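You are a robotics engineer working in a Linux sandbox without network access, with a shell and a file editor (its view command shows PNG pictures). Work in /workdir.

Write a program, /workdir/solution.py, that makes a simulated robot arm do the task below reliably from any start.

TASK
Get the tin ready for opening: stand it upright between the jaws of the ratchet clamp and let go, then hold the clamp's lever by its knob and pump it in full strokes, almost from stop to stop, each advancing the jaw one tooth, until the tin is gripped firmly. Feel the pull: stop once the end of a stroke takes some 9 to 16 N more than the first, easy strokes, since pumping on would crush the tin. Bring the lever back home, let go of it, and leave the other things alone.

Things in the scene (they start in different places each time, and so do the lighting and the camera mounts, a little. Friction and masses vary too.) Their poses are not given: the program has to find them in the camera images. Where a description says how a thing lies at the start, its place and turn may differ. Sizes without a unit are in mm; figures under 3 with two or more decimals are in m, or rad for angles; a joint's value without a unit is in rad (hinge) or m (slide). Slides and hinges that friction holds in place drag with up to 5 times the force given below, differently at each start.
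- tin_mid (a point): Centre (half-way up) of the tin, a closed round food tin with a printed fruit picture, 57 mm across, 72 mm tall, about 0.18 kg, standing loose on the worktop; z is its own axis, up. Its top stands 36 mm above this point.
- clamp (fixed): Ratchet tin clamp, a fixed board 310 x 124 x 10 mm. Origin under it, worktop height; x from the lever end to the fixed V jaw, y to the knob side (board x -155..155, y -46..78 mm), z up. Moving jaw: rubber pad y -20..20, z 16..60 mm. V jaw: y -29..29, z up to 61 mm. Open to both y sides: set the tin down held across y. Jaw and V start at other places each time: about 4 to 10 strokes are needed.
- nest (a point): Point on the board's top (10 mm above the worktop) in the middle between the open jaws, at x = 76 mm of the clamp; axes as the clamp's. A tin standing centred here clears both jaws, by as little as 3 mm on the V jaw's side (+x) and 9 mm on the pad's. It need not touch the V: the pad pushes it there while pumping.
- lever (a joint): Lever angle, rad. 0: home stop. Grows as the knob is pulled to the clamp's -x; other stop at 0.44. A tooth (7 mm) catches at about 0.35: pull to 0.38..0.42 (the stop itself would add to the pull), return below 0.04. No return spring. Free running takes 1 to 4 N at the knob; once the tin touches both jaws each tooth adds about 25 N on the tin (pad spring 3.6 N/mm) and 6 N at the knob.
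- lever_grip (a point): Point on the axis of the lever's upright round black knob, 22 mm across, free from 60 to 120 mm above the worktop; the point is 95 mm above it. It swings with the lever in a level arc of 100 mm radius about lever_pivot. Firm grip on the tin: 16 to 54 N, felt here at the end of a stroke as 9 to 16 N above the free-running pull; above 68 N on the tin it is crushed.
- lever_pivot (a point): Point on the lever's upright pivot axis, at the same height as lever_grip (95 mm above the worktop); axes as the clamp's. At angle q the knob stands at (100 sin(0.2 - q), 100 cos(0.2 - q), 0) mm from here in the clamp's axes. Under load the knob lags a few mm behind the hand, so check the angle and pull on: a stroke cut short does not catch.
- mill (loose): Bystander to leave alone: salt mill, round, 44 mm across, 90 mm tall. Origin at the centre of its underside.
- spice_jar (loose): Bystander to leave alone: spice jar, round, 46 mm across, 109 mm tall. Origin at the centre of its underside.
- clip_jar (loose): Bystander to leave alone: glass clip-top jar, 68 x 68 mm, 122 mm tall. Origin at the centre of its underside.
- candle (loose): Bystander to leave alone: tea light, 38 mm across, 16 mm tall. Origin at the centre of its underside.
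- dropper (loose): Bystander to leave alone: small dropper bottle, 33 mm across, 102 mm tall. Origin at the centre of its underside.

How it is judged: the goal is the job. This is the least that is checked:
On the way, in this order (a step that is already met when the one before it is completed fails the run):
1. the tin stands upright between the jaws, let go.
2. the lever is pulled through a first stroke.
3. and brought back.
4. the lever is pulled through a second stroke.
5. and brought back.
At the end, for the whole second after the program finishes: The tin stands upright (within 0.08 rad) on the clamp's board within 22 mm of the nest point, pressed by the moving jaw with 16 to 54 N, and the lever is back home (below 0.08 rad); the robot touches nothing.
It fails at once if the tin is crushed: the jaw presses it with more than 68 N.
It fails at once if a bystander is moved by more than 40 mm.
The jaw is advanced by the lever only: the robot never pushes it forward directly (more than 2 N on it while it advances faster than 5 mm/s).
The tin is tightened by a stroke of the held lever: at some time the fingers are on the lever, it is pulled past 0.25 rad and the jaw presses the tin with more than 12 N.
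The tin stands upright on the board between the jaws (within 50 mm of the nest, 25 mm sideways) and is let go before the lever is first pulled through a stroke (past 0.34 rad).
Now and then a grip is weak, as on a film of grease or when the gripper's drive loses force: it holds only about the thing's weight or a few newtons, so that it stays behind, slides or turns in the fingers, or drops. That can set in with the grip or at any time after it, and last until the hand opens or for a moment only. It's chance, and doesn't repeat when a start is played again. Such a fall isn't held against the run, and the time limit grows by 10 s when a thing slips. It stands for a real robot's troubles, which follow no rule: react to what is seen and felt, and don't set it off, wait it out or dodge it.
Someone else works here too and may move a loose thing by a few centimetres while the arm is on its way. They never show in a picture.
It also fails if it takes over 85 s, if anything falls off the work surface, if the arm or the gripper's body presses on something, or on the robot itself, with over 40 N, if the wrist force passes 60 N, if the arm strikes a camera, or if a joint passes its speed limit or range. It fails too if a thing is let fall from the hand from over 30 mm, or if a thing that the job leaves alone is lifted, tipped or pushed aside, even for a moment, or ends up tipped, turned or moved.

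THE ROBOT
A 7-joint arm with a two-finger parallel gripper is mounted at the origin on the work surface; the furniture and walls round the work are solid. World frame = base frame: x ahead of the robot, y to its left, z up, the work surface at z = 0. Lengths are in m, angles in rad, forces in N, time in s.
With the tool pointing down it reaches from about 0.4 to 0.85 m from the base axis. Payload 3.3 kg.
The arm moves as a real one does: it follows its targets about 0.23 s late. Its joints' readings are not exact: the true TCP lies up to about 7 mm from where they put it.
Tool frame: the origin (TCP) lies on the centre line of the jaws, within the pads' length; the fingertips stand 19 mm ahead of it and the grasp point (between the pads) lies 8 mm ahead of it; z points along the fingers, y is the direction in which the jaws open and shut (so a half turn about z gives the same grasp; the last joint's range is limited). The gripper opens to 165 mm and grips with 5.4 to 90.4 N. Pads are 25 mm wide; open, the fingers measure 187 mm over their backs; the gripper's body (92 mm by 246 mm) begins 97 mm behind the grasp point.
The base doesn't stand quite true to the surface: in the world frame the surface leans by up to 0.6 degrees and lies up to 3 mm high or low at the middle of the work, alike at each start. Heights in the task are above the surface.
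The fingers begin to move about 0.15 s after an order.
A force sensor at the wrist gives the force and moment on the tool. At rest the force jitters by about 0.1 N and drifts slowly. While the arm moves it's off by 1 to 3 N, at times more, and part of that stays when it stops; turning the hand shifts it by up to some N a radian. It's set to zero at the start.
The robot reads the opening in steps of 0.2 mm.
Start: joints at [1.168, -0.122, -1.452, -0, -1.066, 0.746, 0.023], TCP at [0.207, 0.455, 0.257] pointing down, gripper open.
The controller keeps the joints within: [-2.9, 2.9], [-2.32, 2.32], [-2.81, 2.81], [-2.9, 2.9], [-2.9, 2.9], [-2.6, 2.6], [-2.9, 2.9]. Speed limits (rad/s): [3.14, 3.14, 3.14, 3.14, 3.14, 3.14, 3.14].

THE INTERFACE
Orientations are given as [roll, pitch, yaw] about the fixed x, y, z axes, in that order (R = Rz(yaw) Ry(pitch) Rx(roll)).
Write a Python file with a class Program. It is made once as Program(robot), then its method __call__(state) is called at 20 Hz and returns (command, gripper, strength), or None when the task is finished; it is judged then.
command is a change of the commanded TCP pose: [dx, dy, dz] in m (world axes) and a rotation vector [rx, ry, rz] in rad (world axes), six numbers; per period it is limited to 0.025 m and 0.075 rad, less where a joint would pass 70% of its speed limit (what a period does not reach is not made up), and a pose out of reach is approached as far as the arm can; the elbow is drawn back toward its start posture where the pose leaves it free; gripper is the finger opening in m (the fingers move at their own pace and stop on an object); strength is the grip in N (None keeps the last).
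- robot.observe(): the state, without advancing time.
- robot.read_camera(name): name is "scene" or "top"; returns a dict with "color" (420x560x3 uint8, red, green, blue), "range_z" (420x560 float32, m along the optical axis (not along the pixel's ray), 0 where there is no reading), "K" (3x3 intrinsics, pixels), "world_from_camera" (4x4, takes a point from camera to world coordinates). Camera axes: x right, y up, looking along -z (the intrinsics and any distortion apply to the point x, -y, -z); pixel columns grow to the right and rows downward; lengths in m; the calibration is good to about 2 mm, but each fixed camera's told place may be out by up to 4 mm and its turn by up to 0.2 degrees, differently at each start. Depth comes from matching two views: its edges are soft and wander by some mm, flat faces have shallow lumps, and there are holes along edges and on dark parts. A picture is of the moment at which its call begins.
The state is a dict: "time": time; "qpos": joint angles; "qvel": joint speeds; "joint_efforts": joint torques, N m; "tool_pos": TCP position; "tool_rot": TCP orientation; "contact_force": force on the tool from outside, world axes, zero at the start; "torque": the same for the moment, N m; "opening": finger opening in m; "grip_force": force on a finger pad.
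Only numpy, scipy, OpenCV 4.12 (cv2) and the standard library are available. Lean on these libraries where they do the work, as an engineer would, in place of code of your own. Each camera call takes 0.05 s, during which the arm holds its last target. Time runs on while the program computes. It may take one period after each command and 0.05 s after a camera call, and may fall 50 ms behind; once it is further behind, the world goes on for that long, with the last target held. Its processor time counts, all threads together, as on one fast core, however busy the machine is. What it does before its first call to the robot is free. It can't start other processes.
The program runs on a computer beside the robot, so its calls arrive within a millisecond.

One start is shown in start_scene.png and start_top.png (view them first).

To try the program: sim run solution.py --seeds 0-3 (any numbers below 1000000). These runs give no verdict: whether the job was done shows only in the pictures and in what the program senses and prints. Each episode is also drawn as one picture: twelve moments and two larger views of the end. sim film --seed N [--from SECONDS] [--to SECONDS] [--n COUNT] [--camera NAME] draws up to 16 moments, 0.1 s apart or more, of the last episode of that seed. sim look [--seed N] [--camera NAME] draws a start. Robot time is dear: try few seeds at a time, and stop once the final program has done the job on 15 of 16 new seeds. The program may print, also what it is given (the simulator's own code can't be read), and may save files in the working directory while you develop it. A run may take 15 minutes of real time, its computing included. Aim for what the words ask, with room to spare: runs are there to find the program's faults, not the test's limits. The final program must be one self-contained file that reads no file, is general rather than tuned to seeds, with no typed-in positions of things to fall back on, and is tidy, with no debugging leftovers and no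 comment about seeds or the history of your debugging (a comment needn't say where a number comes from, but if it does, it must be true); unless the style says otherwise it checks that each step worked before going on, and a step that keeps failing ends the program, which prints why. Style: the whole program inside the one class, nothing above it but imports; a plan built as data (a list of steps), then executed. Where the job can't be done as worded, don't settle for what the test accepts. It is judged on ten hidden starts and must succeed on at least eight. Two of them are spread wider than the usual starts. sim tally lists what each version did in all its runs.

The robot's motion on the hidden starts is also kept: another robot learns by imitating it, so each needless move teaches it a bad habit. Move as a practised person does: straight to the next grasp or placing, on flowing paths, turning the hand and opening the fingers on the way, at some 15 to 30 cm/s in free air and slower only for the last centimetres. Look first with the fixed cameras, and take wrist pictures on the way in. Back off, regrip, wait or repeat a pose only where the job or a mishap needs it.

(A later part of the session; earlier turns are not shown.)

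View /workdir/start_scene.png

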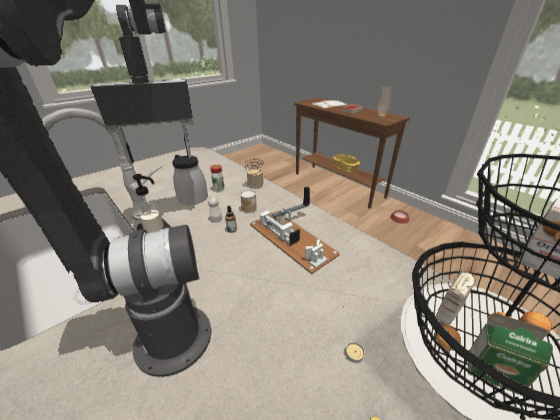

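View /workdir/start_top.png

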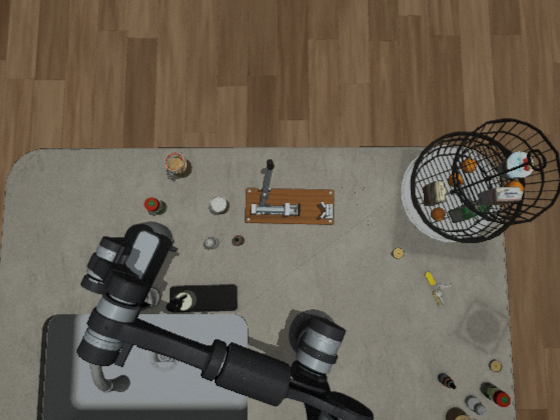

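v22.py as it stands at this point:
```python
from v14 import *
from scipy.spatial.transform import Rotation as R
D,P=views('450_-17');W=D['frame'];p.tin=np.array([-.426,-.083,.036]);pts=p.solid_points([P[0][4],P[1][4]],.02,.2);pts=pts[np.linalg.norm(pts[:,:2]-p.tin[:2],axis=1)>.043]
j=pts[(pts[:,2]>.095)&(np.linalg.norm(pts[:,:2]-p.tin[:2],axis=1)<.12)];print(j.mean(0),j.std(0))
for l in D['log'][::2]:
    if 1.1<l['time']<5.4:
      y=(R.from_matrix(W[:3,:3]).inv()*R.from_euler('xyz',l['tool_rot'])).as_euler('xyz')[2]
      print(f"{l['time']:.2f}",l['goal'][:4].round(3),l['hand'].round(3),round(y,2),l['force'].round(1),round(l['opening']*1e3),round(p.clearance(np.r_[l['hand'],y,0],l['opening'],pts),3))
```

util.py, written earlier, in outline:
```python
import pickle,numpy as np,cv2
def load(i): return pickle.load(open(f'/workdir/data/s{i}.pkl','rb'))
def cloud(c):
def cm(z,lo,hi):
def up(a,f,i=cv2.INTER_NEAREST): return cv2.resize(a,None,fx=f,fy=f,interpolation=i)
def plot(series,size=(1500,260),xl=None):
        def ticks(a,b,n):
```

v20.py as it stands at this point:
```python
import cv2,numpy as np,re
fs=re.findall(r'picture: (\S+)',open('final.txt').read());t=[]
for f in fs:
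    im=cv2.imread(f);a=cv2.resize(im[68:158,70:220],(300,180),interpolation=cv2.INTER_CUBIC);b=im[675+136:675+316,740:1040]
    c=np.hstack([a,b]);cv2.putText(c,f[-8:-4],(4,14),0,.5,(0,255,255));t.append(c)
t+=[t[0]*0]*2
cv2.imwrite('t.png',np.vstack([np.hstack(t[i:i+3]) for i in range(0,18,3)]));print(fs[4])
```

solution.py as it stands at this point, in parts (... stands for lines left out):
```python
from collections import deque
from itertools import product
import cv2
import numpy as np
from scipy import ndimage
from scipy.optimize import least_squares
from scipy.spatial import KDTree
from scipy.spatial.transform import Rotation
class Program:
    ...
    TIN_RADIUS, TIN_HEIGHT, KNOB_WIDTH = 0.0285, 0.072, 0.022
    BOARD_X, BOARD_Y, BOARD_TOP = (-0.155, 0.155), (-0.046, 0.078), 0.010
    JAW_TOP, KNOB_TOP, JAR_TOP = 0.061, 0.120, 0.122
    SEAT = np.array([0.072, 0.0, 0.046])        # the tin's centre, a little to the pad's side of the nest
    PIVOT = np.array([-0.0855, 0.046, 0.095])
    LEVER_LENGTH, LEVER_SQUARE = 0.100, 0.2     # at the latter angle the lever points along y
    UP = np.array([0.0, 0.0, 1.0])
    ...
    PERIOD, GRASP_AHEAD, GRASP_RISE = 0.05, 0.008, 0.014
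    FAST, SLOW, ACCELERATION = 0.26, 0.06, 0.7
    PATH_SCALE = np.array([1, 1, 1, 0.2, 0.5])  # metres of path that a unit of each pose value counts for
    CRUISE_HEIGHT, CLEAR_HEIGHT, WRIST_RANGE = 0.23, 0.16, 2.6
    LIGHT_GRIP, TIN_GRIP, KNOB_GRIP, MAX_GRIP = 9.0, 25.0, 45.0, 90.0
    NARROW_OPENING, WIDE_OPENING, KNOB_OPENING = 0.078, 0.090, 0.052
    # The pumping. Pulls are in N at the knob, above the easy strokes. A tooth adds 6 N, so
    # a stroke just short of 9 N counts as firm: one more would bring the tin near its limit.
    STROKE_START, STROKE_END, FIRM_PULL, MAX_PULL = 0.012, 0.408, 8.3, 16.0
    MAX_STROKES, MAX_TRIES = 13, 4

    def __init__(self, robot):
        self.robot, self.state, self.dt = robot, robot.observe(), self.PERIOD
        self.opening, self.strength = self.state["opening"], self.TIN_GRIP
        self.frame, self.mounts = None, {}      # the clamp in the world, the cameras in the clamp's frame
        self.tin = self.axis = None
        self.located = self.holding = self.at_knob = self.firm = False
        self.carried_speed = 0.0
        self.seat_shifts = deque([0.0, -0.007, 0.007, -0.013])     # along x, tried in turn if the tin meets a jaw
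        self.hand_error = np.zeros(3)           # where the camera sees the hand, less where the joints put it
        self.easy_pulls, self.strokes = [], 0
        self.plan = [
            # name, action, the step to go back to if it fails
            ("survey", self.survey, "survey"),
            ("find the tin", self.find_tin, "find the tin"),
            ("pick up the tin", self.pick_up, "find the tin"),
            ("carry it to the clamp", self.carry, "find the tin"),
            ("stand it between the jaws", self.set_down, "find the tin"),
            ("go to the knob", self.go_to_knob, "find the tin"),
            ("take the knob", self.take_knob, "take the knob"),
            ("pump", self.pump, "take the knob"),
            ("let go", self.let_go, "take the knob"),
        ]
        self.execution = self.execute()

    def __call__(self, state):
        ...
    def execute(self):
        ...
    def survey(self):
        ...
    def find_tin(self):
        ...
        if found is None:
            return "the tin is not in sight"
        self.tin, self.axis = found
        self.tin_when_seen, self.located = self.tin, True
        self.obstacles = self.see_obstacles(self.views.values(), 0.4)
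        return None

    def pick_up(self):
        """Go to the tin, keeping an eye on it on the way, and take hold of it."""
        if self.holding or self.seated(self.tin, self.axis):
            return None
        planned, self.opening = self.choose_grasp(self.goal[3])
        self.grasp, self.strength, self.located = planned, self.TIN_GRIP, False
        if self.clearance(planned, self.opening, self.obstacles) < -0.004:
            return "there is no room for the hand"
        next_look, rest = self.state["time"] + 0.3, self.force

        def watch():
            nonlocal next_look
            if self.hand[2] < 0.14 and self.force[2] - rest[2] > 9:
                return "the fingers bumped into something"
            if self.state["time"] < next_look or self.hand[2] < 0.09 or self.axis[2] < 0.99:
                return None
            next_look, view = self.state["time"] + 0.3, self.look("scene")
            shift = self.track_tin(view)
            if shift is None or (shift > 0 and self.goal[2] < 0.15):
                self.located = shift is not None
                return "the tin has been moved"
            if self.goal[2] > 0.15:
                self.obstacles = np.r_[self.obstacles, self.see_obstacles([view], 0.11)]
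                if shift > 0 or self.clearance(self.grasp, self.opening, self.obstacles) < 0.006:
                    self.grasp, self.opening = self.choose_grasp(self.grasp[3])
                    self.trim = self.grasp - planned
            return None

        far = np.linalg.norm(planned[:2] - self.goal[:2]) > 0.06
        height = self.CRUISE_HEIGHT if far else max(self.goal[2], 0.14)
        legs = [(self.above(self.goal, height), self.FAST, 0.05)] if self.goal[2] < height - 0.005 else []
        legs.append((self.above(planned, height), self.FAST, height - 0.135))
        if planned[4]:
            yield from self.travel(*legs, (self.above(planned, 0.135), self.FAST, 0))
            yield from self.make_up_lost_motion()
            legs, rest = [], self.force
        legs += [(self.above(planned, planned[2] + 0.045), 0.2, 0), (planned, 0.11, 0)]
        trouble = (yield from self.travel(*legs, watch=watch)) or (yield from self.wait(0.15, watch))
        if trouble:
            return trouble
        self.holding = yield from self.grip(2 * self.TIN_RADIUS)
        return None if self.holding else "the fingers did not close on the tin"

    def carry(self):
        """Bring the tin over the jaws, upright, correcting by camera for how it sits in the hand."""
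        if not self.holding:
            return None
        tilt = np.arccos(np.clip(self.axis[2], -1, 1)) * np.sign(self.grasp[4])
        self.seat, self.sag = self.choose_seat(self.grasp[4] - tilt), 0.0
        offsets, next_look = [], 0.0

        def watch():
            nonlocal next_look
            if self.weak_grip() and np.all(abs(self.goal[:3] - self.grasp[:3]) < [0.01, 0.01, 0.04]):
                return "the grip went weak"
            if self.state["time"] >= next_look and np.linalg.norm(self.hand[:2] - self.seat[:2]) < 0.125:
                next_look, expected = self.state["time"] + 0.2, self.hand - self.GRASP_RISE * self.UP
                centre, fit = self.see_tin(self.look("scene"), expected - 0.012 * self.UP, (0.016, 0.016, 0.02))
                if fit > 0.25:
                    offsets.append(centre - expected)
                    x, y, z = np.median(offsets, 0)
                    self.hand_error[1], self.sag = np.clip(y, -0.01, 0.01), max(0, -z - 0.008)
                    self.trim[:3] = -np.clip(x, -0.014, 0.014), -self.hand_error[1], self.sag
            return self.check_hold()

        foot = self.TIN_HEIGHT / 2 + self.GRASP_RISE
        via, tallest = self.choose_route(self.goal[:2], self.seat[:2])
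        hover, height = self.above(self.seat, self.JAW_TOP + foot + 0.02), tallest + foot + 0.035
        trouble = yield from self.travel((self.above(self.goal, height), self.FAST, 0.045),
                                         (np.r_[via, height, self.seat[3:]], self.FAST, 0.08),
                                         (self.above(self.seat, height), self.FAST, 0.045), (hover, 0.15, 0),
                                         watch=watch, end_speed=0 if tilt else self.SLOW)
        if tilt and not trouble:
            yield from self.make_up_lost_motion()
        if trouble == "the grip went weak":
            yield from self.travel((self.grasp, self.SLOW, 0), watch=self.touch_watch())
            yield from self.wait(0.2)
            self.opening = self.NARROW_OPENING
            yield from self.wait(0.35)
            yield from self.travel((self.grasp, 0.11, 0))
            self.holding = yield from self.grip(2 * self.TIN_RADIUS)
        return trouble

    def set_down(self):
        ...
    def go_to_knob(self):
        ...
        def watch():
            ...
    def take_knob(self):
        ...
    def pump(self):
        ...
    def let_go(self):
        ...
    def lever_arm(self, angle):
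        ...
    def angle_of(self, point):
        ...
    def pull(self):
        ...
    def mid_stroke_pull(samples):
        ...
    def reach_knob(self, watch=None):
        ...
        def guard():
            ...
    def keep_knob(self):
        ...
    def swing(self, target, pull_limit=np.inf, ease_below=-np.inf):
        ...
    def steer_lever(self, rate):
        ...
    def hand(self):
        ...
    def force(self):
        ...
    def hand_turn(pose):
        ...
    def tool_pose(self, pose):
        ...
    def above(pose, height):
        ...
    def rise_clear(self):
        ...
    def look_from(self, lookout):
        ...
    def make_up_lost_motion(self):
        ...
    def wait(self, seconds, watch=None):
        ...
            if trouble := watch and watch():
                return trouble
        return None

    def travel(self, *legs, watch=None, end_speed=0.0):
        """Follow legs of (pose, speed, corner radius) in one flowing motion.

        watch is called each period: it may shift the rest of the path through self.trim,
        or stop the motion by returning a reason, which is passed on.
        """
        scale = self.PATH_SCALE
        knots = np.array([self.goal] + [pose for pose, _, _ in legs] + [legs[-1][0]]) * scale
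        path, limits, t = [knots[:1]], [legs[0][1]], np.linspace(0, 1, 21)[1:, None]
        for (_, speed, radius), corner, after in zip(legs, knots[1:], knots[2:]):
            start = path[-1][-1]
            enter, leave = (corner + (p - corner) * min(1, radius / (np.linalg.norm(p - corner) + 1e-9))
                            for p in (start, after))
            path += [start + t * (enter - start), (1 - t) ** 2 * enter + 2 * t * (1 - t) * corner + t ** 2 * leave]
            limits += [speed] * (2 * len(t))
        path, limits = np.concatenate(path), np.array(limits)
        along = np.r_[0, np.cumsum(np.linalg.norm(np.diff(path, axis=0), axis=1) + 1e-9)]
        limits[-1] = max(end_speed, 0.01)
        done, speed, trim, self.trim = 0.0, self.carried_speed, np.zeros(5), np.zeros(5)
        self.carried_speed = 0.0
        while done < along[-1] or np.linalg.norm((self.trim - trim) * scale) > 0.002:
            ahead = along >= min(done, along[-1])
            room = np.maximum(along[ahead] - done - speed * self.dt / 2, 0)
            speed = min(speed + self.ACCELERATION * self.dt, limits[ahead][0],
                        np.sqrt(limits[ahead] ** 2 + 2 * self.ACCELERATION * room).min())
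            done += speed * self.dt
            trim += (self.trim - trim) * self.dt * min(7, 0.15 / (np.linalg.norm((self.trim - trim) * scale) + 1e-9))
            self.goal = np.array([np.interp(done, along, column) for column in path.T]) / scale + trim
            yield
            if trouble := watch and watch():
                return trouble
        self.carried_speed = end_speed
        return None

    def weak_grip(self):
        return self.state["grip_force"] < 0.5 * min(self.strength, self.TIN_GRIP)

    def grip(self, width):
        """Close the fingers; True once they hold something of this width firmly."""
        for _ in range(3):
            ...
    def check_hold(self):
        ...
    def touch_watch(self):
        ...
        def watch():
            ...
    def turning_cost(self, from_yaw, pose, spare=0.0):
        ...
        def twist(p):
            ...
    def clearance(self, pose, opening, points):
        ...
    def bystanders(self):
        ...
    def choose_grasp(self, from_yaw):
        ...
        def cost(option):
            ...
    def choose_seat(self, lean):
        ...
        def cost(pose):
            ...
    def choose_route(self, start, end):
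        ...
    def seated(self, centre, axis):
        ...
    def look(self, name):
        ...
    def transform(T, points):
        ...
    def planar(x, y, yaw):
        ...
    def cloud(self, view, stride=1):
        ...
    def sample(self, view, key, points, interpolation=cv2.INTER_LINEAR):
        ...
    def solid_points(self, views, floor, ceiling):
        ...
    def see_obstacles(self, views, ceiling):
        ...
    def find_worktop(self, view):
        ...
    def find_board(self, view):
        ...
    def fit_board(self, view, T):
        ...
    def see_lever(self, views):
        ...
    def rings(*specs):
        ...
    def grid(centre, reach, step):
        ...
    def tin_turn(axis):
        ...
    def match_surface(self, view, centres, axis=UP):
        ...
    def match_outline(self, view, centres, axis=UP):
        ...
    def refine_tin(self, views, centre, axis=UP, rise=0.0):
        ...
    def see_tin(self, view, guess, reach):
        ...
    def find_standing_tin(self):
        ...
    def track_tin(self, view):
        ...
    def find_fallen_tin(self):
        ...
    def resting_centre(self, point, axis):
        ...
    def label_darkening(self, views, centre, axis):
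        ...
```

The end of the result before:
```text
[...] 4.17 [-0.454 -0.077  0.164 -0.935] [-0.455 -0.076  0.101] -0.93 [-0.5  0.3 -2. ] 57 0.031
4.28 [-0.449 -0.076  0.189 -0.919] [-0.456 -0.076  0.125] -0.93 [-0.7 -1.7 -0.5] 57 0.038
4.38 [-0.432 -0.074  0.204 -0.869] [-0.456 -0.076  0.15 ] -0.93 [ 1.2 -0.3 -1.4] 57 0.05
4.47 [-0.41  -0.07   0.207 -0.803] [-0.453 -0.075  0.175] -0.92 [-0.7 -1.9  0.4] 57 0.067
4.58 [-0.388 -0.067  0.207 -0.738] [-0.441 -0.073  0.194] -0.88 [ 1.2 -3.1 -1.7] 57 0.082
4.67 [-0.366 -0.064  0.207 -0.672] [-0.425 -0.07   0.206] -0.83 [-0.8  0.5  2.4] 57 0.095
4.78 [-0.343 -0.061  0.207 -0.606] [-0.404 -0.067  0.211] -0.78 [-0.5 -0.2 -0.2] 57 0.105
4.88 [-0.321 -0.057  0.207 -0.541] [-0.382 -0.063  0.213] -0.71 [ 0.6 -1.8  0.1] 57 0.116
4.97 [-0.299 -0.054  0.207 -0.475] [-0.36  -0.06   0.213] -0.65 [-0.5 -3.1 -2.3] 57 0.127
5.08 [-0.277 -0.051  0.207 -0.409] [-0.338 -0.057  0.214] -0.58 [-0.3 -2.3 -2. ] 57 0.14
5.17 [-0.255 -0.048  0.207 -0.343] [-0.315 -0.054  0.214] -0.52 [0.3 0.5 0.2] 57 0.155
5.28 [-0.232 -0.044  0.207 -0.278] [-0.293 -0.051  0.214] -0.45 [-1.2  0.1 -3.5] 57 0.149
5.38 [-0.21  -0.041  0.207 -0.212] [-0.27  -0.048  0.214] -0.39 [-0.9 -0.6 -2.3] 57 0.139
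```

```bash
cd /workdir; cp solution.py v13_solution.bak; python3 - <<'E'
s=open('solution.py').read()
def rep(a,b):
    global s
    assert s.count(a)==1,(s.count(a),a)
    s=s.replace(a,b)
def between(a,b,new):
    global s
    i=s.index(a);j=s.index(b,i);s=s[:i]+new+s[j:]
between("    def pick_up(self)","    def carry(self)",'''    def pick_up(self):
        """Go to the tin, aiming anew if it or a neighbour is moved on the way, and take hold of it."""
        if self.holding or self.seated(self.tin, self.axis):
            return None
        self.located, self.strength = False, self.TIN_GRIP
        for _ in range(self.MAX_TRIES):
            self.grasp, self.opening = self.choose_grasp(self.goal[3])
            if self.clearance(self.grasp, self.opening, self.obstacles) < -0.004:
                return "there is no room for the hand"
            trouble = yield from self.reach_tin()
            if trouble != self.AIM_ANEW:
                break
        if trouble:
            return trouble
        self.holding = yield from self.grip(2 * self.TIN_RADIUS)
        return None if self.holding else "the fingers did not close on the tin"

    def reach_tin(self):
        """Bring the fingers down round the tin, watching it. All turning is done above the jars."""
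        grasp, next_look, rest = self.grasp, self.state["time"] + 0.3, self.force
        room = self.clearance(grasp, self.opening, self.obstacles)

        def watch():
            nonlocal next_look
            if self.hand[2] < 0.14 and self.force[2] - rest[2] > 9:
                return "the fingers bumped into something"
            if self.state["time"] < next_look or self.hand[2] < 0.09 or self.axis[2] < 0.99:
                return None
            next_look, view = self.state["time"] + 0.3, self.look("scene")
            shift = self.track_tin(view)
            if shift is None:
                return "the tin is no longer there"
            if self.hand[2] > 0.14:
                self.obstacles = np.r_[self.obstacles, self.see_obstacles([view], 0.11)]
            crowded = self.clearance(grasp, self.opening, self.obstacles) < min(0.008, room - 0.005)
            return self.AIM_ANEW if shift > 0 or crowded else None

        far = np.linalg.norm(grasp[:2] - self.goal[:2]) > 0.06
        height = np.clip(self.goal[2], 0.21 if far else 0.145, self.CRUISE_HEIGHT)
        legs = [(self.above(grasp, height), self.FAST, height - 0.135)]
        if self.goal[2] < height - 0.005:
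            self.speed = 0.0
            legs.insert(0, (self.above(self.goal, height), self.FAST, 0.05 if far else 0.01))
        if grasp[4]:
            yield from self.travel(*legs, (self.above(grasp, 0.135), self.FAST, 0))
            yield from self.make_up_lost_motion()
            legs, rest = [], self.force
        legs += [(self.above(grasp, grasp[2] + 0.045), 0.2, 0), (grasp, 0.11, 0)]
        return (yield from self.travel(*legs, watch=watch)) or (yield from self.wait(0.15, watch))

''')
rep("    MAX_STROKES, MAX_TRIES = 13, 4\n",'    MAX_STROKES, MAX_TRIES = 13, 4\n    AIM_ANEW = "things keep being moved"        # ends a motion without stopping it\n')
rep("        self.carried_speed = 0.0\n        self.seat_shifts","        self.speed = 0.0                        # along the path; one motion may hand it on to the next\n        self.seat_shifts")
between("        scale = self.PATH_SCALE\n","    def weak_grip",'''        path, limits = self.round_corners(legs)
        along = np.r_[0, np.cumsum(np.linalg.norm(np.diff(path, axis=0), axis=1) + 1e-9)]
        limits[-1] = max(end_speed, 0.01)
        done, trim, self.trim = 0.0, np.zeros(5), np.zeros(5)
        while done < along[-1] or np.linalg.norm(self.trim - trim) > 0.002:
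            ahead = along >= min(done, along[-1])
            room = np.maximum(along[ahead] - done - self.speed * self.dt / 2, 0)
            self.speed = min(self.speed + self.ACCELERATION * self.dt, limits[ahead][0],
                             np.sqrt(limits[ahead] ** 2 + 2 * self.ACCELERATION * room).min())
            done += self.speed * self.dt
            trim += 7 * self.dt * (self.trim - trim)
            self.goal = np.array([np.interp(done, along, column) for column in path.T]) / self.PATH_SCALE + trim
            yield
            if trouble := watch and watch():
                self.speed *= trouble == self.AIM_ANEW
                return trouble
        self.speed = end_speed
        return None

    def round_corners(self, legs):
        """The legs as a dense path with rounded corners, in scaled units, and the speed limit at each point."""
        knots = np.array([self.goal] + [pose for pose, _, _ in legs] + [legs[-1][0]]) * self.PATH_SCALE
        path, limits, t = [knots[:1]], [legs[0][1]], np.linspace(0, 1, 21)[1:, None]
        for (_, speed, radius), corner, after in zip(legs, knots[1:], knots[2:]):
            start = path[-1][-1]
            lengths = np.linalg.norm([start - corner, after - corner], axis=1, keepdims=True) + 1e-9
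            directions = np.array([start - corner, after - corner]) / lengths
            enter, leave = corner + directions * np.minimum(radius, lengths)
            bend = np.linalg.norm(directions.sum(0)) + 1e-9
            corner_speed = min(speed, np.sqrt(3 * self.ACCELERATION * radius / bend)) if radius else speed
            path += [start + t * (enter - start), (1 - t) ** 2 * enter + 2 * t * (1 - t) * corner + t ** 2 * leave]
            limits += [speed] * len(t) + [corner_speed] * len(t)
        return np.concatenate(path), np.array(limits)

''')
rep("it may shift the rest of the path through self.trim,\n        or stop","it may shift the rest of the path a little through self.trim,\n        or stop")
rep('''                self.speed *= trouble == self.AIM_ANEW
''','''                if trouble != self.AIM_ANEW:
                    self.speed = 0.0
''')
rep("# ends a motion without stopping it","# a reason to change course without stopping")
open('solution.py','w').write(s)
E
awk 'length>120{print FILENAME": "FNR": "length}' solution.py; grep -n "carried_speed\|planned" solution.py
cat solution.py harness.txt > dev.py; sim run dev.py --seeds 117,2011,105,2 | grep -v -E "^ *>|drawn|Stroke.* [+-]0\.|printed"; sim tally | tail -1; python3 v22.py | head -32
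cat > v23.py <<'E'
from util import *
import glob,os
o=[]
for f in sorted(glob.glob('logs/[0-9]*.pkl'),key=os.path.getmtime)[-4:]:
    L=[l for l in pickle.load(open(f,'rb'))['log'] if l['time']<13];t=col(L,'time');h=col(L,'hand')
    o.append(plot([(f+' speed, z, opening',[(t[1:],np.linalg.norm(np.diff(h,axis=0),axis=1)/np.diff(t)),(t,h[:,2]),(t,col(L,'opening'))])],(1400,220)))
cv2.imwrite('t.png',np.vstack(o))
E
python3 v23.py
```

View /workdir/t.png

```text
seed 117: ran (32.85 s, 0.1 s of it while the program computed)
  peaks (forces smoothed over 0.04 s; joint_speed as a share of its limit): {'wrist_N': 11.97, 'joint_speed': 0.46}; upsets: ['tin was moved 29 mm at 1.0 s']
        lever 0.021
        grasp [-0.426 -0.083  0.05   0.314  0.   ] 0.09 clear 0.024
        track 1.2 0.028942950334273323 [-0.419 -0.184  0.237]
        grasp [-0.455 -0.078  0.05  -0.942  0.   ] 0.09 clear 0.021
        grip 3.65 True 0.056916
        route bend 0.0 0.122 seat [0.072 0.    0.06  0.    0.   ]
        see 6.35 [-2.1 -2.4  6.7] 0.7
        see 6.55 [1.9 1.1 6.9] 0.67
        see 6.75 [ 4.6 -0.6  7.1] 0.65
        see 6.95 [ 1.8 -2.6  7.2] 0.7
        see 10.15 [-3.5 -5.1  0. ] 0.82
        grip 12.25 True 0.021204
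    Stroke 6: +3.8 N at 0.399 rad.
    Stroke 7: +10.5 N at 0.397 rad.
        lever 0.0
    Done: the tin is held firmly after 7 strokes and the lever is home.
    /workdir/logs/450_-17 pivot [-0.0918  0.05    0.0981] [ 0.     -0.0015  0.    ]
seed 2011: ran (28.26 s, 0.06 s of it while the program computed)
  peaks (forces smoothed over 0.04 s; joint_speed as a share of its limit): {'wrist_N': 10.15, 'joint_speed': 0.47}; upsets: ['tin was moved 30 mm at 1.8 s']
        lever 0.02
        grasp [-0.282  0.057  0.05  -0.628  0.   ] 0.09 clear 0.074
        track 1.86 0.02790285356050003 [-0.297  0.042  0.199]
        grasp [-0.266  0.079  0.05  -0.628  0.   ] 0.09 clear 0.095
        grip 3.46 True 0.056916
        route bend 0.0 0.061 seat [0.072 0.    0.06  0.    0.   ]
        see 5.16 [ 0.4 -1.2  7.7] 0.5
        see 5.36 [-1.1 -3.4  8.4] 0.53
        see 5.56 [ 1.  -1.3  9.3] 0.45
        see 8.76 [ 1.2 -2.5 -0. ] 0.76
        grip 10.81 True 0.021204
    Stroke 5: +4.1 N at 0.398 rad.
    Stroke 6: +10.5 N at 0.397 rad.
        lever 0.02
    Done: the tin is held firmly after 6 strokes and the lever is home.
    /workdir/logs/529_-11 pivot [-0.0888  0.0492  0.0981] [ 0.     -0.0013  0.    ]
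seed 105: ran (33.05 s, 0.1 s of it while the program computed)
  peaks (forces smoothed over 0.04 s; joint_speed as a share of its limit): {'wrist_N': 9.83, 'joint_speed': 0.48}; upsets: ['tin was moved 29 mm at 1.3 s']
        lever 0.076
        grasp [-0.258  0.026  0.05  -0.785  0.   ] 0.09 clear 0.048
        track 1.5 0.029826889071400846 [-0.27   0.018  0.19 ]
        grasp [-0.266  0.055  0.05  -0.785  0.   ] 0.09 clear 0.052
        grip 3.2 True 0.056916
        route bend -0.03 0.061 seat [0.072 0.    0.06  0.    0.   ]
        see 4.95 [-0.9 -4.4  9.2] 0.58
        see 5.15 [-3.3 -0.3  7.4] 0.43
        see 8.45 [-1.  -1.1  0. ] 0.68
        grip 10.5 True 0.021204
    Stroke 7: +2.8 N at 0.398 rad.
    Stroke 8: +8.7 N at 0.397 rad.
        lever 0.004
    Done: the tin is held firmly after 8 strokes and the lever is home.
    /workdir/logs/511_105 pivot [-0.0872  0.05    0.0981] [ 0.     -0.0024  0.    ]
seed 2: ran (29.87 s, 0.07 s of it while the program computed)
  peaks (forces smoothed over 0.04 s; joint_speed as a share of its limit): {'wrist_N': 9.35, 'joint_speed': 0.46}; upsets: ['tin was moved 19 mm at 1.6 s']
        lever 0.037
        grasp [-0.472 -0.089  0.05   0.     0.   ] 0.09 clear 0.022
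        track 1.87 0.019212014809825054 [-0.473 -0.091  0.158]
        grasp [-0.468 -0.07   0.05   0.     0.   ] 0.09 clear 0.038
        grip 3.72 True 0.056916
        route bend 0.0 0.061 seat [0.072 0.    0.06  0.    0.   ]
        see 6.02 [1.1 1.6 5.8] 0.67
        see 6.22 [ 0.1 -1.4  6.2] 0.74
        see 6.47 [ 1.2 -0.7  6.2] 0.67
        see 9.57 [ 0.  -2.9  0. ] 0.71
        grip 11.67 True 0.021204
    Stroke 4: +1.2 N at 0.396 rad.
    Stroke 5: +7.6 N at 0.399 rad.
    Stroke 6: +14.0 N at 0.397 rad.
        lever 0.003
    Done: the tin is held firmly after 6 strokes and the lever is home.
    /workdir/logs/544_-49 pivot [-0.0878  0.0483  0.098 ] [ 0.     -0.0007  0.    ]
4 run
The program as it stands hasn't run.
[-0.4584464  -0.15170359  0.10474074] [0.01004969 0.00932754 0.00496518]
1.15 [-0.423 -0.127  0.225  0.227] [-0.418 -0.198  0.238] 0.09 [-1.9 -5.   0.6] 90 0.082
1.30 [-0.428 -0.119  0.225  0.037] [-0.422 -0.157  0.233] 0.17 [-2.3  1.2 -2.9] 90 0.082
1.40 [-0.432 -0.114  0.225 -0.089] [-0.422 -0.138  0.229] 0.17 [ 0.9  1.3 -1. ] 90 0.085
1.50 [-0.435 -0.108  0.225 -0.215] [-0.425 -0.128  0.227] 0.11 [-1.8  1.4 -0. ] 90 0.085
1.65 [-0.44  -0.1    0.225 -0.404] [-0.43  -0.117  0.226] -0.04 [ 0.   0.9 -0.6] 90 0.083
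1.75 [-0.443 -0.095  0.224 -0.53 ] [-0.433 -0.112  0.226] -0.15 [-0.1 -0.1 -0.3] 90 0.083
1.90 [-0.448 -0.087  0.218 -0.715] [-0.439 -0.104  0.226] -0.34 [-1.   0.4  1.2] 90 0.085
2.00 [-0.451 -0.083  0.204 -0.823] [-0.442 -0.099  0.226] -0.45 [ 1.  -0.3 -0.8] 90 0.087
2.10 [-0.453 -0.08   0.183 -0.897] [-0.445 -0.094  0.223] -0.58 [ 1.3 -1.4  1.2] 90 0.088
2.25 [-0.455 -0.078  0.146 -0.941] [-0.452 -0.087  0.209] -0.76 [ 0.5 -1.1 -0.4] 90 0.087
2.35 [-0.455 -0.078  0.125 -0.942] [-0.455 -0.082  0.193] -0.84 [1.1 0.9 0.8] 90 0.08
2.50 [-0.455 -0.078  0.098 -0.942] [-0.456 -0.08   0.157] -0.91 [ 1.4 -0.8 -1.8] 90 0.051
2.60 [-0.455 -0.078  0.087 -0.942] [-0.456 -0.079  0.138] -0.93 [ 2.  -0.5  1.6] 90 0.039
2.70 [-0.455 -0.078  0.076 -0.942] [-0.457 -0.078  0.118] -0.94 [ 0.6 -1.6 -0.4] 90 0.03
2.85 [-0.455 -0.078  0.059 -0.942] [-0.455 -0.078  0.095] -0.94 [ 0.9 -1.9 -1.8] 90 0.029
2.95 [-0.455 -0.078  0.052 -0.942] [-0.455 -0.077  0.084] -0.94 [ 0.3 -2.  -0.1] 90 0.03
3.05 [-0.455 -0.078  0.05  -0.942] [-0.456 -0.077  0.071] -0.94 [ 0.4 -0.1 -0.3] 90 0.027
3.15 [-0.455 -0.078  0.05  -0.942] [-0.455 -0.077  0.062] -0.94 [ 0.4 -1.9 -1. ] 90 0.024
3.25 [-0.455 -0.078  0.05  -0.942] [-0.455 -0.077  0.056] -0.94 [ 0.5 -1.2  0.4] 90 0.023
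3.35 [-0.455 -0.078  0.05  -0.942] [-0.455 -0.077  0.054] -0.94 [ 0.8 -1.3 -0.5] 90 0.024
3.45 [-0.455 -0.078  0.05  -0.942] [-0.455 -0.077  0.054] -0.94 [ 1.3 -1.1 -0.3] 84 0.023
3.55 [-0.455 -0.078  0.05  -0.942] [-0.455 -0.077  0.053] -0.94 [ 1.6 -1.4  1.1] 61 0.024
3.65 [-0.455 -0.078  0.052 -0.942] [-0.455 -0.076  0.053] -0.94 [ 1.1 -1.   0.9] 57 0.023
3.75 [-0.455 -0.078  0.06  -0.942] [-0.455 -0.076  0.053] -0.94 [ 1.2 -0.9  1.3] 57 0.023
3.85 [-0.455 -0.078  0.076 -0.942] [-0.455 -0.076  0.053] -0.94 [ 0.2 -0.9  0.1] 57 0.023
3.95 [-0.455 -0.078  0.099 -0.942] [-0.453 -0.078  0.056] -0.94 [ 1.6 -1.6 -3.9] 57 0.024
4.05 [-0.455 -0.078  0.125 -0.942] [-0.452 -0.079  0.068] -0.94 [ 1.5 -2.1 -2.4] 57 0.025
4.15 [-0.455 -0.078  0.151 -0.942] [-0.454 -0.077  0.088] -0.94 [ 1.2 -0.3 -1.9] 57 0.029
4.25 [-0.453 -0.078  0.177 -0.939] [-0.456 -0.076  0.112] -0.94 [-0.5 -1.4 -1.4] 57 0.034
4.35 [-0.442 -0.076  0.199 -0.906] [-0.457 -0.076  0.137] -0.94 [ 0.4 -0.1 -0.8] 57 0.042
4.45 [-0.422 -0.073  0.207 -0.844] [-0.455 -0.076  0.162] -0.94 [-1.2 -2.3 -2.3] 57 0.058
```

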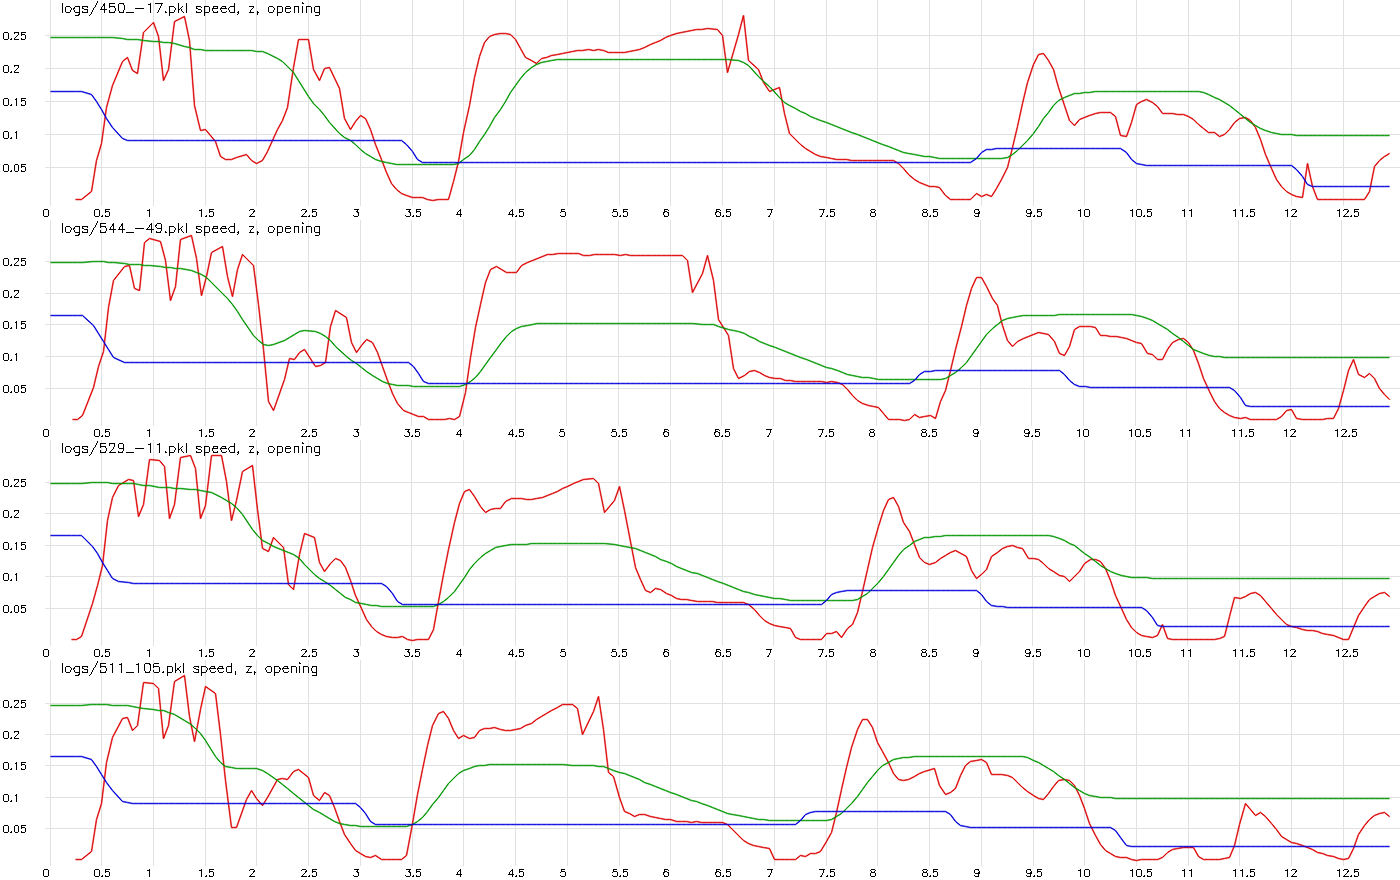

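```bash
cd /workdir; python3 - <<'E'
s=open('solution.py').read()
a='''            if self.state["time"] < next_look or self.hand[2] < 0.09 or self.axis[2] < 0.99:
'''
assert a in s
s=s.replace(a,'''            closing_in = self.hand[2] > 0.09 and np.linalg.norm(self.hand[:2] - grasp[:2]) < 0.18
            if self.state["time"] < next_look or not closing_in or self.axis[2] < 0.99:
''')
open('solution.py','w').write(s)
E
sim run solution.py --seeds 3000-3015 > final.txt; grep -v -E "drawn|Stroke.* [+-][0-6]\.|printed" final.txt; sim tally | tail -2; python3 v20.py
```

View /workdir/t.png

```text
seed 3000: ran (33.89 s, 0.09 s of it while the program computed)
  peaks (forces smoothed over 0.04 s; joint_speed as a share of its limit): {'wrist_N': 10.84, 'joint_speed': 0.47}; upsets: ['tin was moved 17 mm at 1.4 s']
    Stroke 8: +8.3 N at 0.399 rad.
    Done: the tin is held firmly after 8 strokes and the lever is home.
seed 3001: ran (36.18 s, 0.08 s of it while the program computed)
  peaks (forces smoothed over 0.04 s; joint_speed as a share of its limit): {'wrist_N': 17.44, 'joint_speed': 0.47}
    Stroke 9: +13.0 N at 0.397 rad.
    Done: the tin is held firmly after 9 strokes and the lever is home.
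seed 3002: ran (33.16 s, 0.11 s of it while the program computed)
  peaks (forces smoothed over 0.04 s; joint_speed as a share of its limit): {'wrist_N': 10.85, 'joint_speed': 0.46}
    Stroke 8: +8.3 N at 0.397 rad.
    Done: the tin is held firmly after 8 strokes and the lever is home.
seed 3003: ran (36.15 s, 0.1 s of it while the program computed)
  peaks (forces smoothed over 0.04 s; joint_speed as a share of its limit): {'wrist_N': 13.53, 'joint_speed': 0.49}
    Stroke 8: +7.1 N at 0.399 rad.
    Stroke 9: +13.2 N at 0.398 rad.
    Done: the tin is held firmly after 9 strokes and the lever is home.
seed 3004: ran (38.46 s, 0.06 s of it while the program computed)
  peaks (forces smoothed over 0.04 s; joint_speed as a share of its limit): {'wrist_N': 9.28, 'joint_speed': 0.46}
    'carry it to the clamp' failed at 3.6 s: the tin slipped out of the fingers. Back to 'find the tin'.
    'carry it to the clamp' failed at 6.5 s: the tin slipped out of the fingers. Back to 'find the tin'.
    Stroke 8: +8.4 N at 0.399 rad.
    Done: the tin is held firmly after 8 strokes and the lever is home.
seed 3005: ran (27.33 s, 0.08 s of it while the program computed)
  peaks (forces smoothed over 0.04 s; joint_speed as a share of its limit): {'wrist_N': 9.67, 'joint_speed': 0.49}; upsets: ['tin was moved 35 mm at 2.2 s']
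    Stroke 4: +8.1 N at 0.397 rad.
    Stroke 5: +13.8 N at 0.397 rad.
    Done: the tin is held firmly after 5 strokes and the lever is home.
seed 3006: ran (38.25 s, 0.1 s of it while the program computed)
  peaks (forces smoothed over 0.04 s; joint_speed as a share of its limit): {'wrist_N': 11.11, 'joint_speed': 0.48}; upsets: ['tin was moved 27 mm at 2.0 s']
    'carry it to the clamp' failed at 5.2 s: the grip went weak. Back to 'find the tin'.
    Stroke 9: +10.8 N at 0.398 rad.
    Done: the tin is held firmly after 9 strokes and the lever is home.
seed 3007: ran (34.23 s, 0.07 s of it while the program computed)
  peaks (forces smoothed over 0.04 s; joint_speed as a share of its limit): {'wrist_N': 13.6, 'joint_speed': 0.48}; upsets: ['tin was moved 22 mm at 1.5 s']
    Stroke 7: +7.1 N at 0.397 rad.
    Stroke 8: +13.3 N at 0.397 rad.
    Done: the tin is held firmly after 8 strokes and the lever is home.
seed 3008: ran (41.38 s, 0.33 s of it while the program computed)
  peaks (forces smoothed over 0.04 s; joint_speed as a share of its limit): {'wrist_N': 10.74, 'joint_speed': 0.47}; upsets: ['tin was moved 26 mm at 0.9 s']
    'pick up the tin' failed at 3.1 s: the fingers did not close on the tin. Back to 'find the tin'.
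    Stroke 8: +7.3 N at 0.397 rad.
    Stroke 9: +13.9 N at 0.397 rad.
    Done: the tin is held firmly after 9 strokes and the lever is home.
seed 3009: ran (30.88 s, 0.08 s of it while the program computed)
  peaks (forces smoothed over 0.04 s; joint_speed as a share of its limit): {'wrist_N': 9.71, 'joint_speed': 0.46}; upsets: ['tin was moved 21 mm at 1.5 s']
    Stroke 7: +8.6 N at 0.400 rad.
    Done: the tin is held firmly after 7 strokes and the lever is home.
seed 3010: ran (31.22 s, 0.07 s of it while the program computed)
  peaks (forces smoothed over 0.04 s; joint_speed as a share of its limit): {'wrist_N': 12.48, 'joint_speed': 0.46}; upsets: ['tin was moved 18 mm at 1.1 s']
    Stroke 7: +8.5 N at 0.397 rad.
    Done: the tin is held firmly after 7 strokes and the lever is home.
seed 3011: ran (33.96 s, 0.06 s of it while the program computed)
  peaks (forces smoothed over 0.04 s; joint_speed as a share of its limit): {'wrist_N': 10.58, 'joint_speed': 0.49}; upsets: ['tin was moved 27 mm at 1.3 s']
    Stroke 7: +7.0 N at 0.397 rad.
    Stroke 8: +13.5 N at 0.398 rad.
    Done: the tin is held firmly after 8 strokes and the lever is home.
seed 3012: ran (28.62 s, 0.07 s of it while the program computed)
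  peaks (forces smoothed over 0.04 s; joint_speed as a share of its limit): {'wrist_N': 9.77, 'joint_speed': 0.46}
    Stroke 6: +12.8 N at 0.396 rad.
    Done: the tin is held firmly after 6 strokes and the lever is home.
seed 3013: ran (30.08 s, 0.08 s of it while the program computed)
  peaks (forces smoothed over 0.04 s; joint_speed as a share of its limit): {'wrist_N': 12.6, 'joint_speed': 0.47}
    'carry it to the clamp' failed at 4.7 s: the grip went weak. Back to 'find the tin'.
    Stroke 6: +9.7 N at 0.397 rad.
    Done: the tin is held firmly after 6 strokes and the lever is home.
seed 3014: ran (34.33 s, 0.07 s of it while the program computed)
  peaks (forces smoothed over 0.04 s; joint_speed as a share of its limit): {'wrist_N': 10.64, 'joint_speed': 0.51}; upsets: ['tin was moved 22 mm at 1.2 s']
    Stroke 8: +8.6 N at 0.400 rad.
    Done: the tin is held firmly after 8 strokes and the lever is home.
seed 3015: ran (28.83 s, 0.08 s of it while the program computed)
  peaks (forces smoothed over 0.04 s; joint_speed as a share of its limit): {'wrist_N': 11.11, 'joint_speed': 0.46}; upsets: ['tin was moved 17 mm at 1.1 s']
    Stroke 6: +8.7 N at 0.400 rad.
    Done: the tin is held firmly after 6 strokes and the lever is home.
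16 run
version 14, dev.py: 4 runs, on seeds 2,105,117,2011; peak wrist force 12 N, highest fall 0 mm, largest shift of a thing to be left alone 0 mm
version 15, solution.py as it stands: 16 runs, on seeds 3000-3015; peak wrist force 17 N, highest fall 0 mm, largest shift of a thing to be left alone 0 mm
/workdir/pics/film_100_3004.png
```

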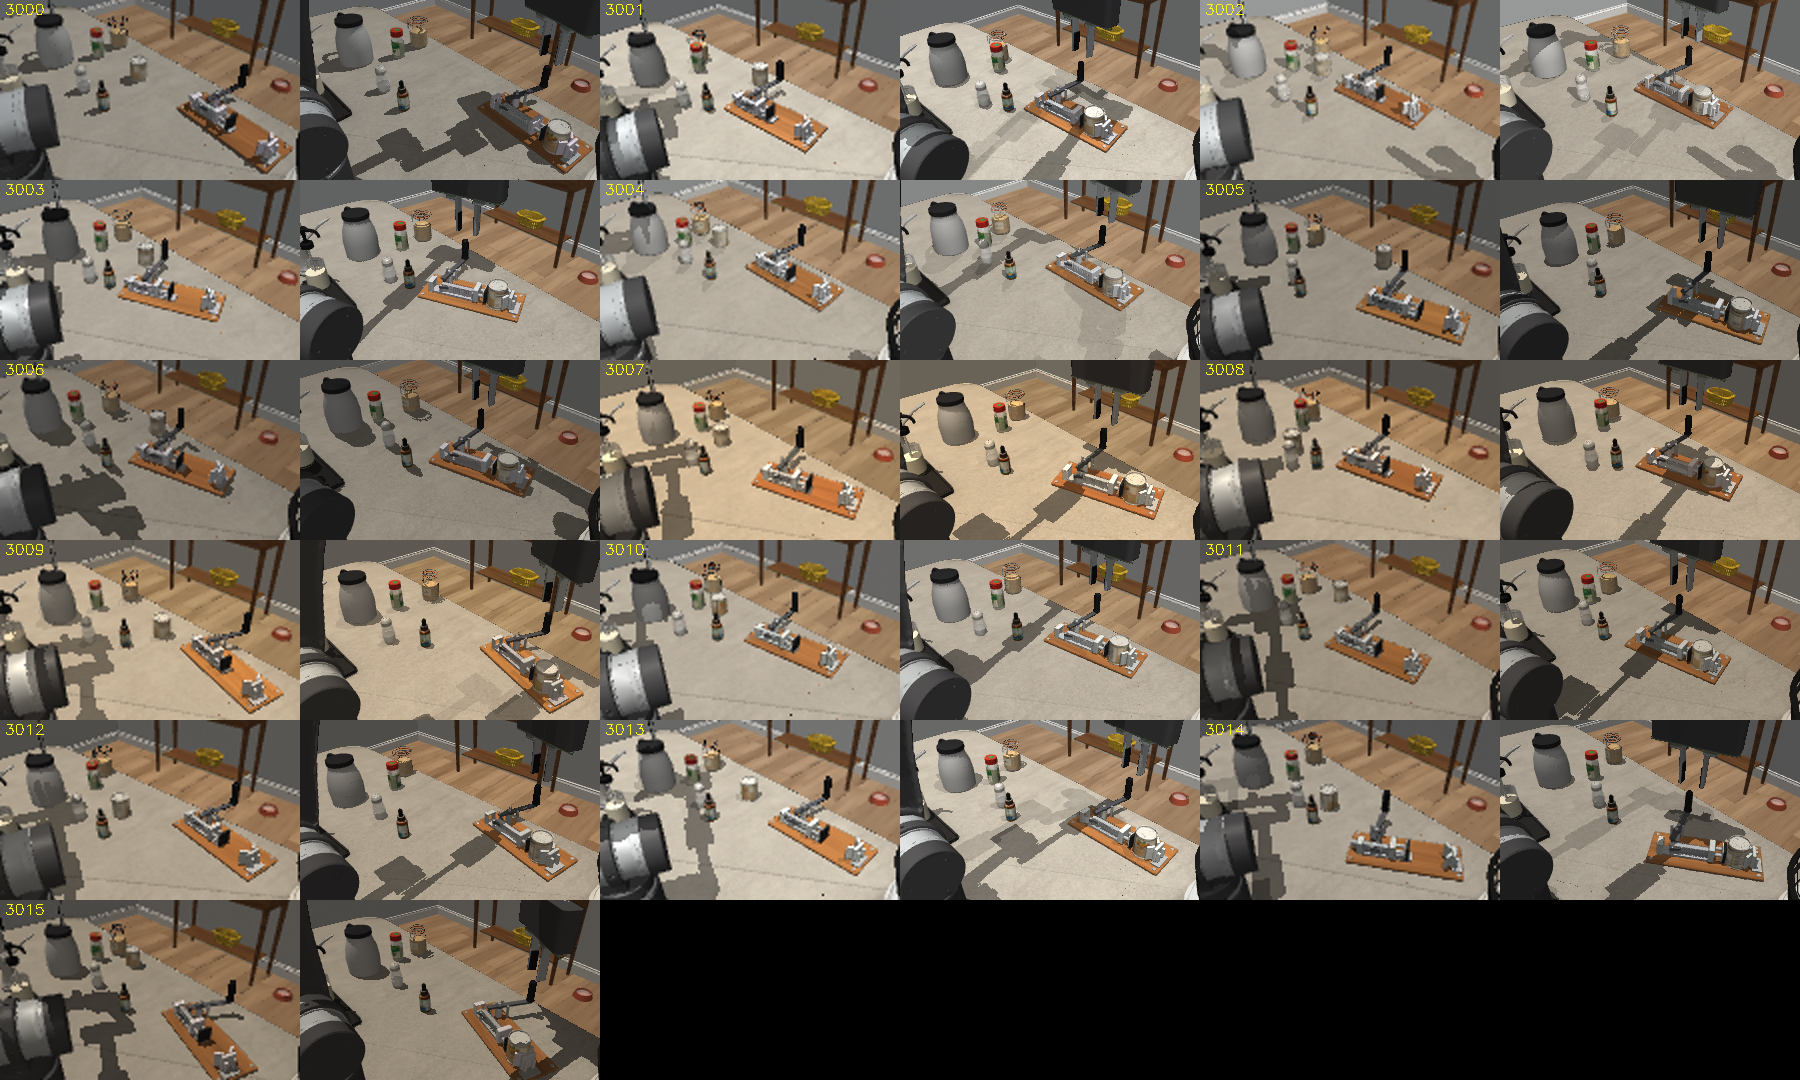

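```bash
cd /workdir; sim film --seed 3008 --from 0.6 --to 9 --n 12; sim film --seed 3004 --from 2.6 --to 10.5 --n 12; python3 - <<'E'
import cv2,numpy as np,glob
a=[cv2.imread(sorted(glob.glob(f'pics/part_*_{s}.png'))[-1]) for s in(3008,3004)];cv2.imwrite('t.png',np.vstack(a));print(a[0].shape)
E
grep -n -i "seed\|debug\|open(" solution.py; head -11 solution.py; python3 -m pyflakes solution.py 2>&1 | head -3
```

View /workdir/t.png

```text
picture: /workdir/pics/part_2_3008.png
picture: /workdir/pics/part_3_3004.png
(675, 1200, 3)
from collections import deque
from itertools import product

import cv2
import numpy as np
from scipy import ndimage
from scipy.optimize import least_squares
from scipy.spatial import KDTree
from scipy.spatial.transform import Rotation
```

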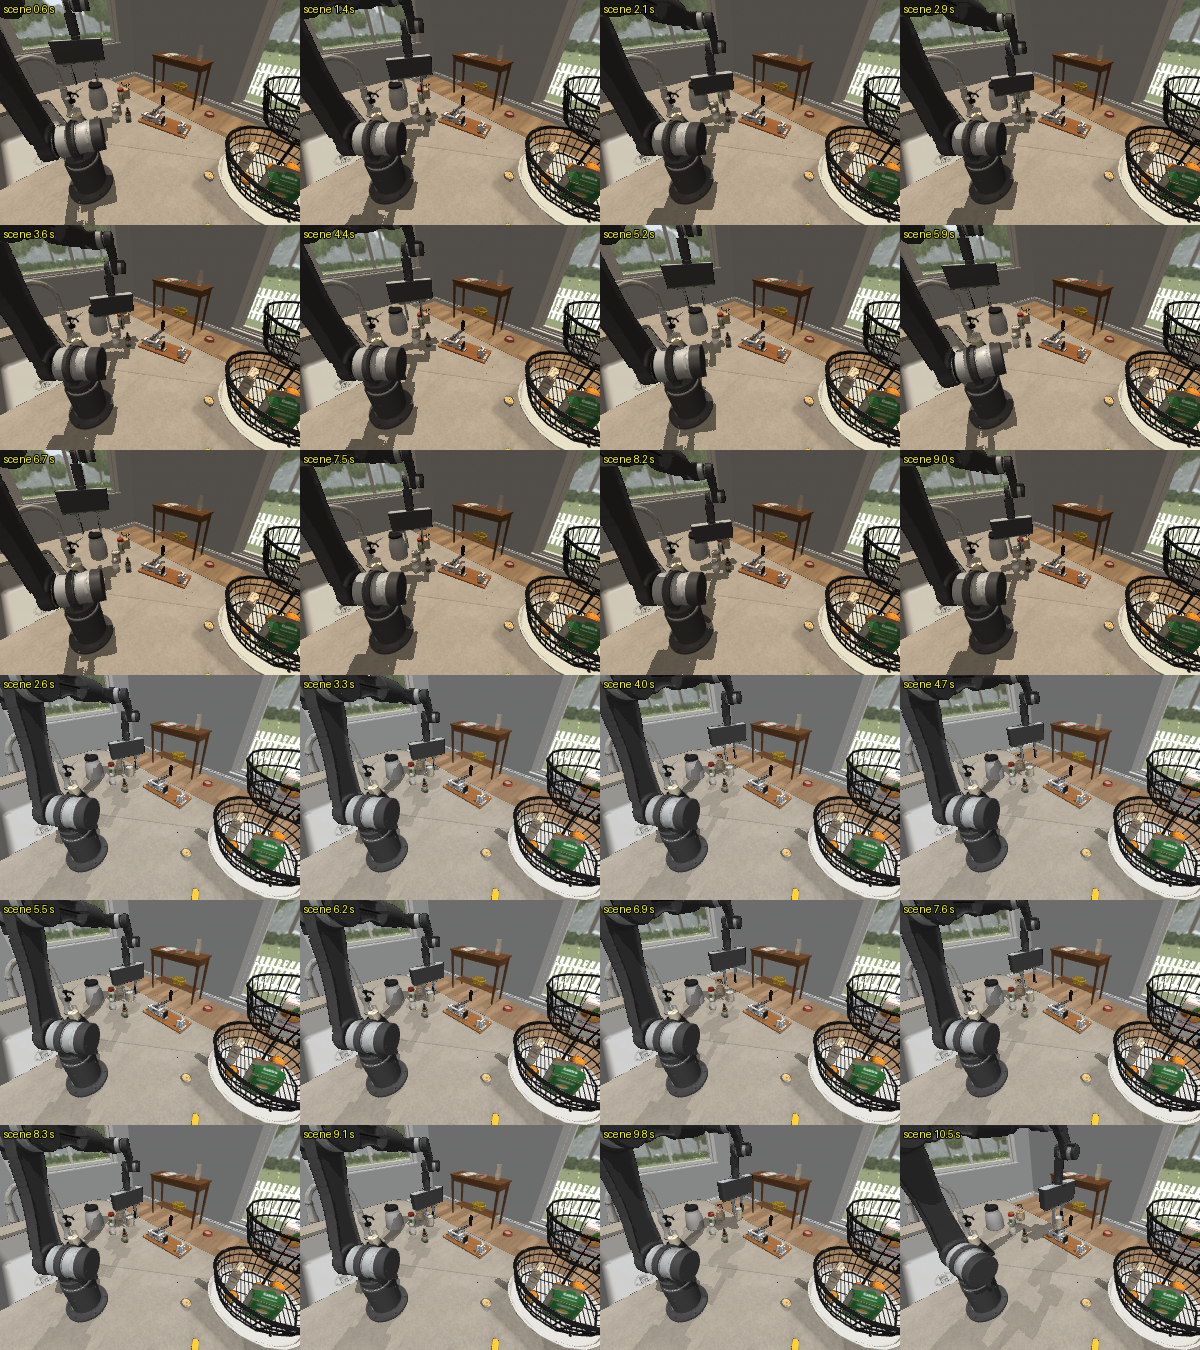

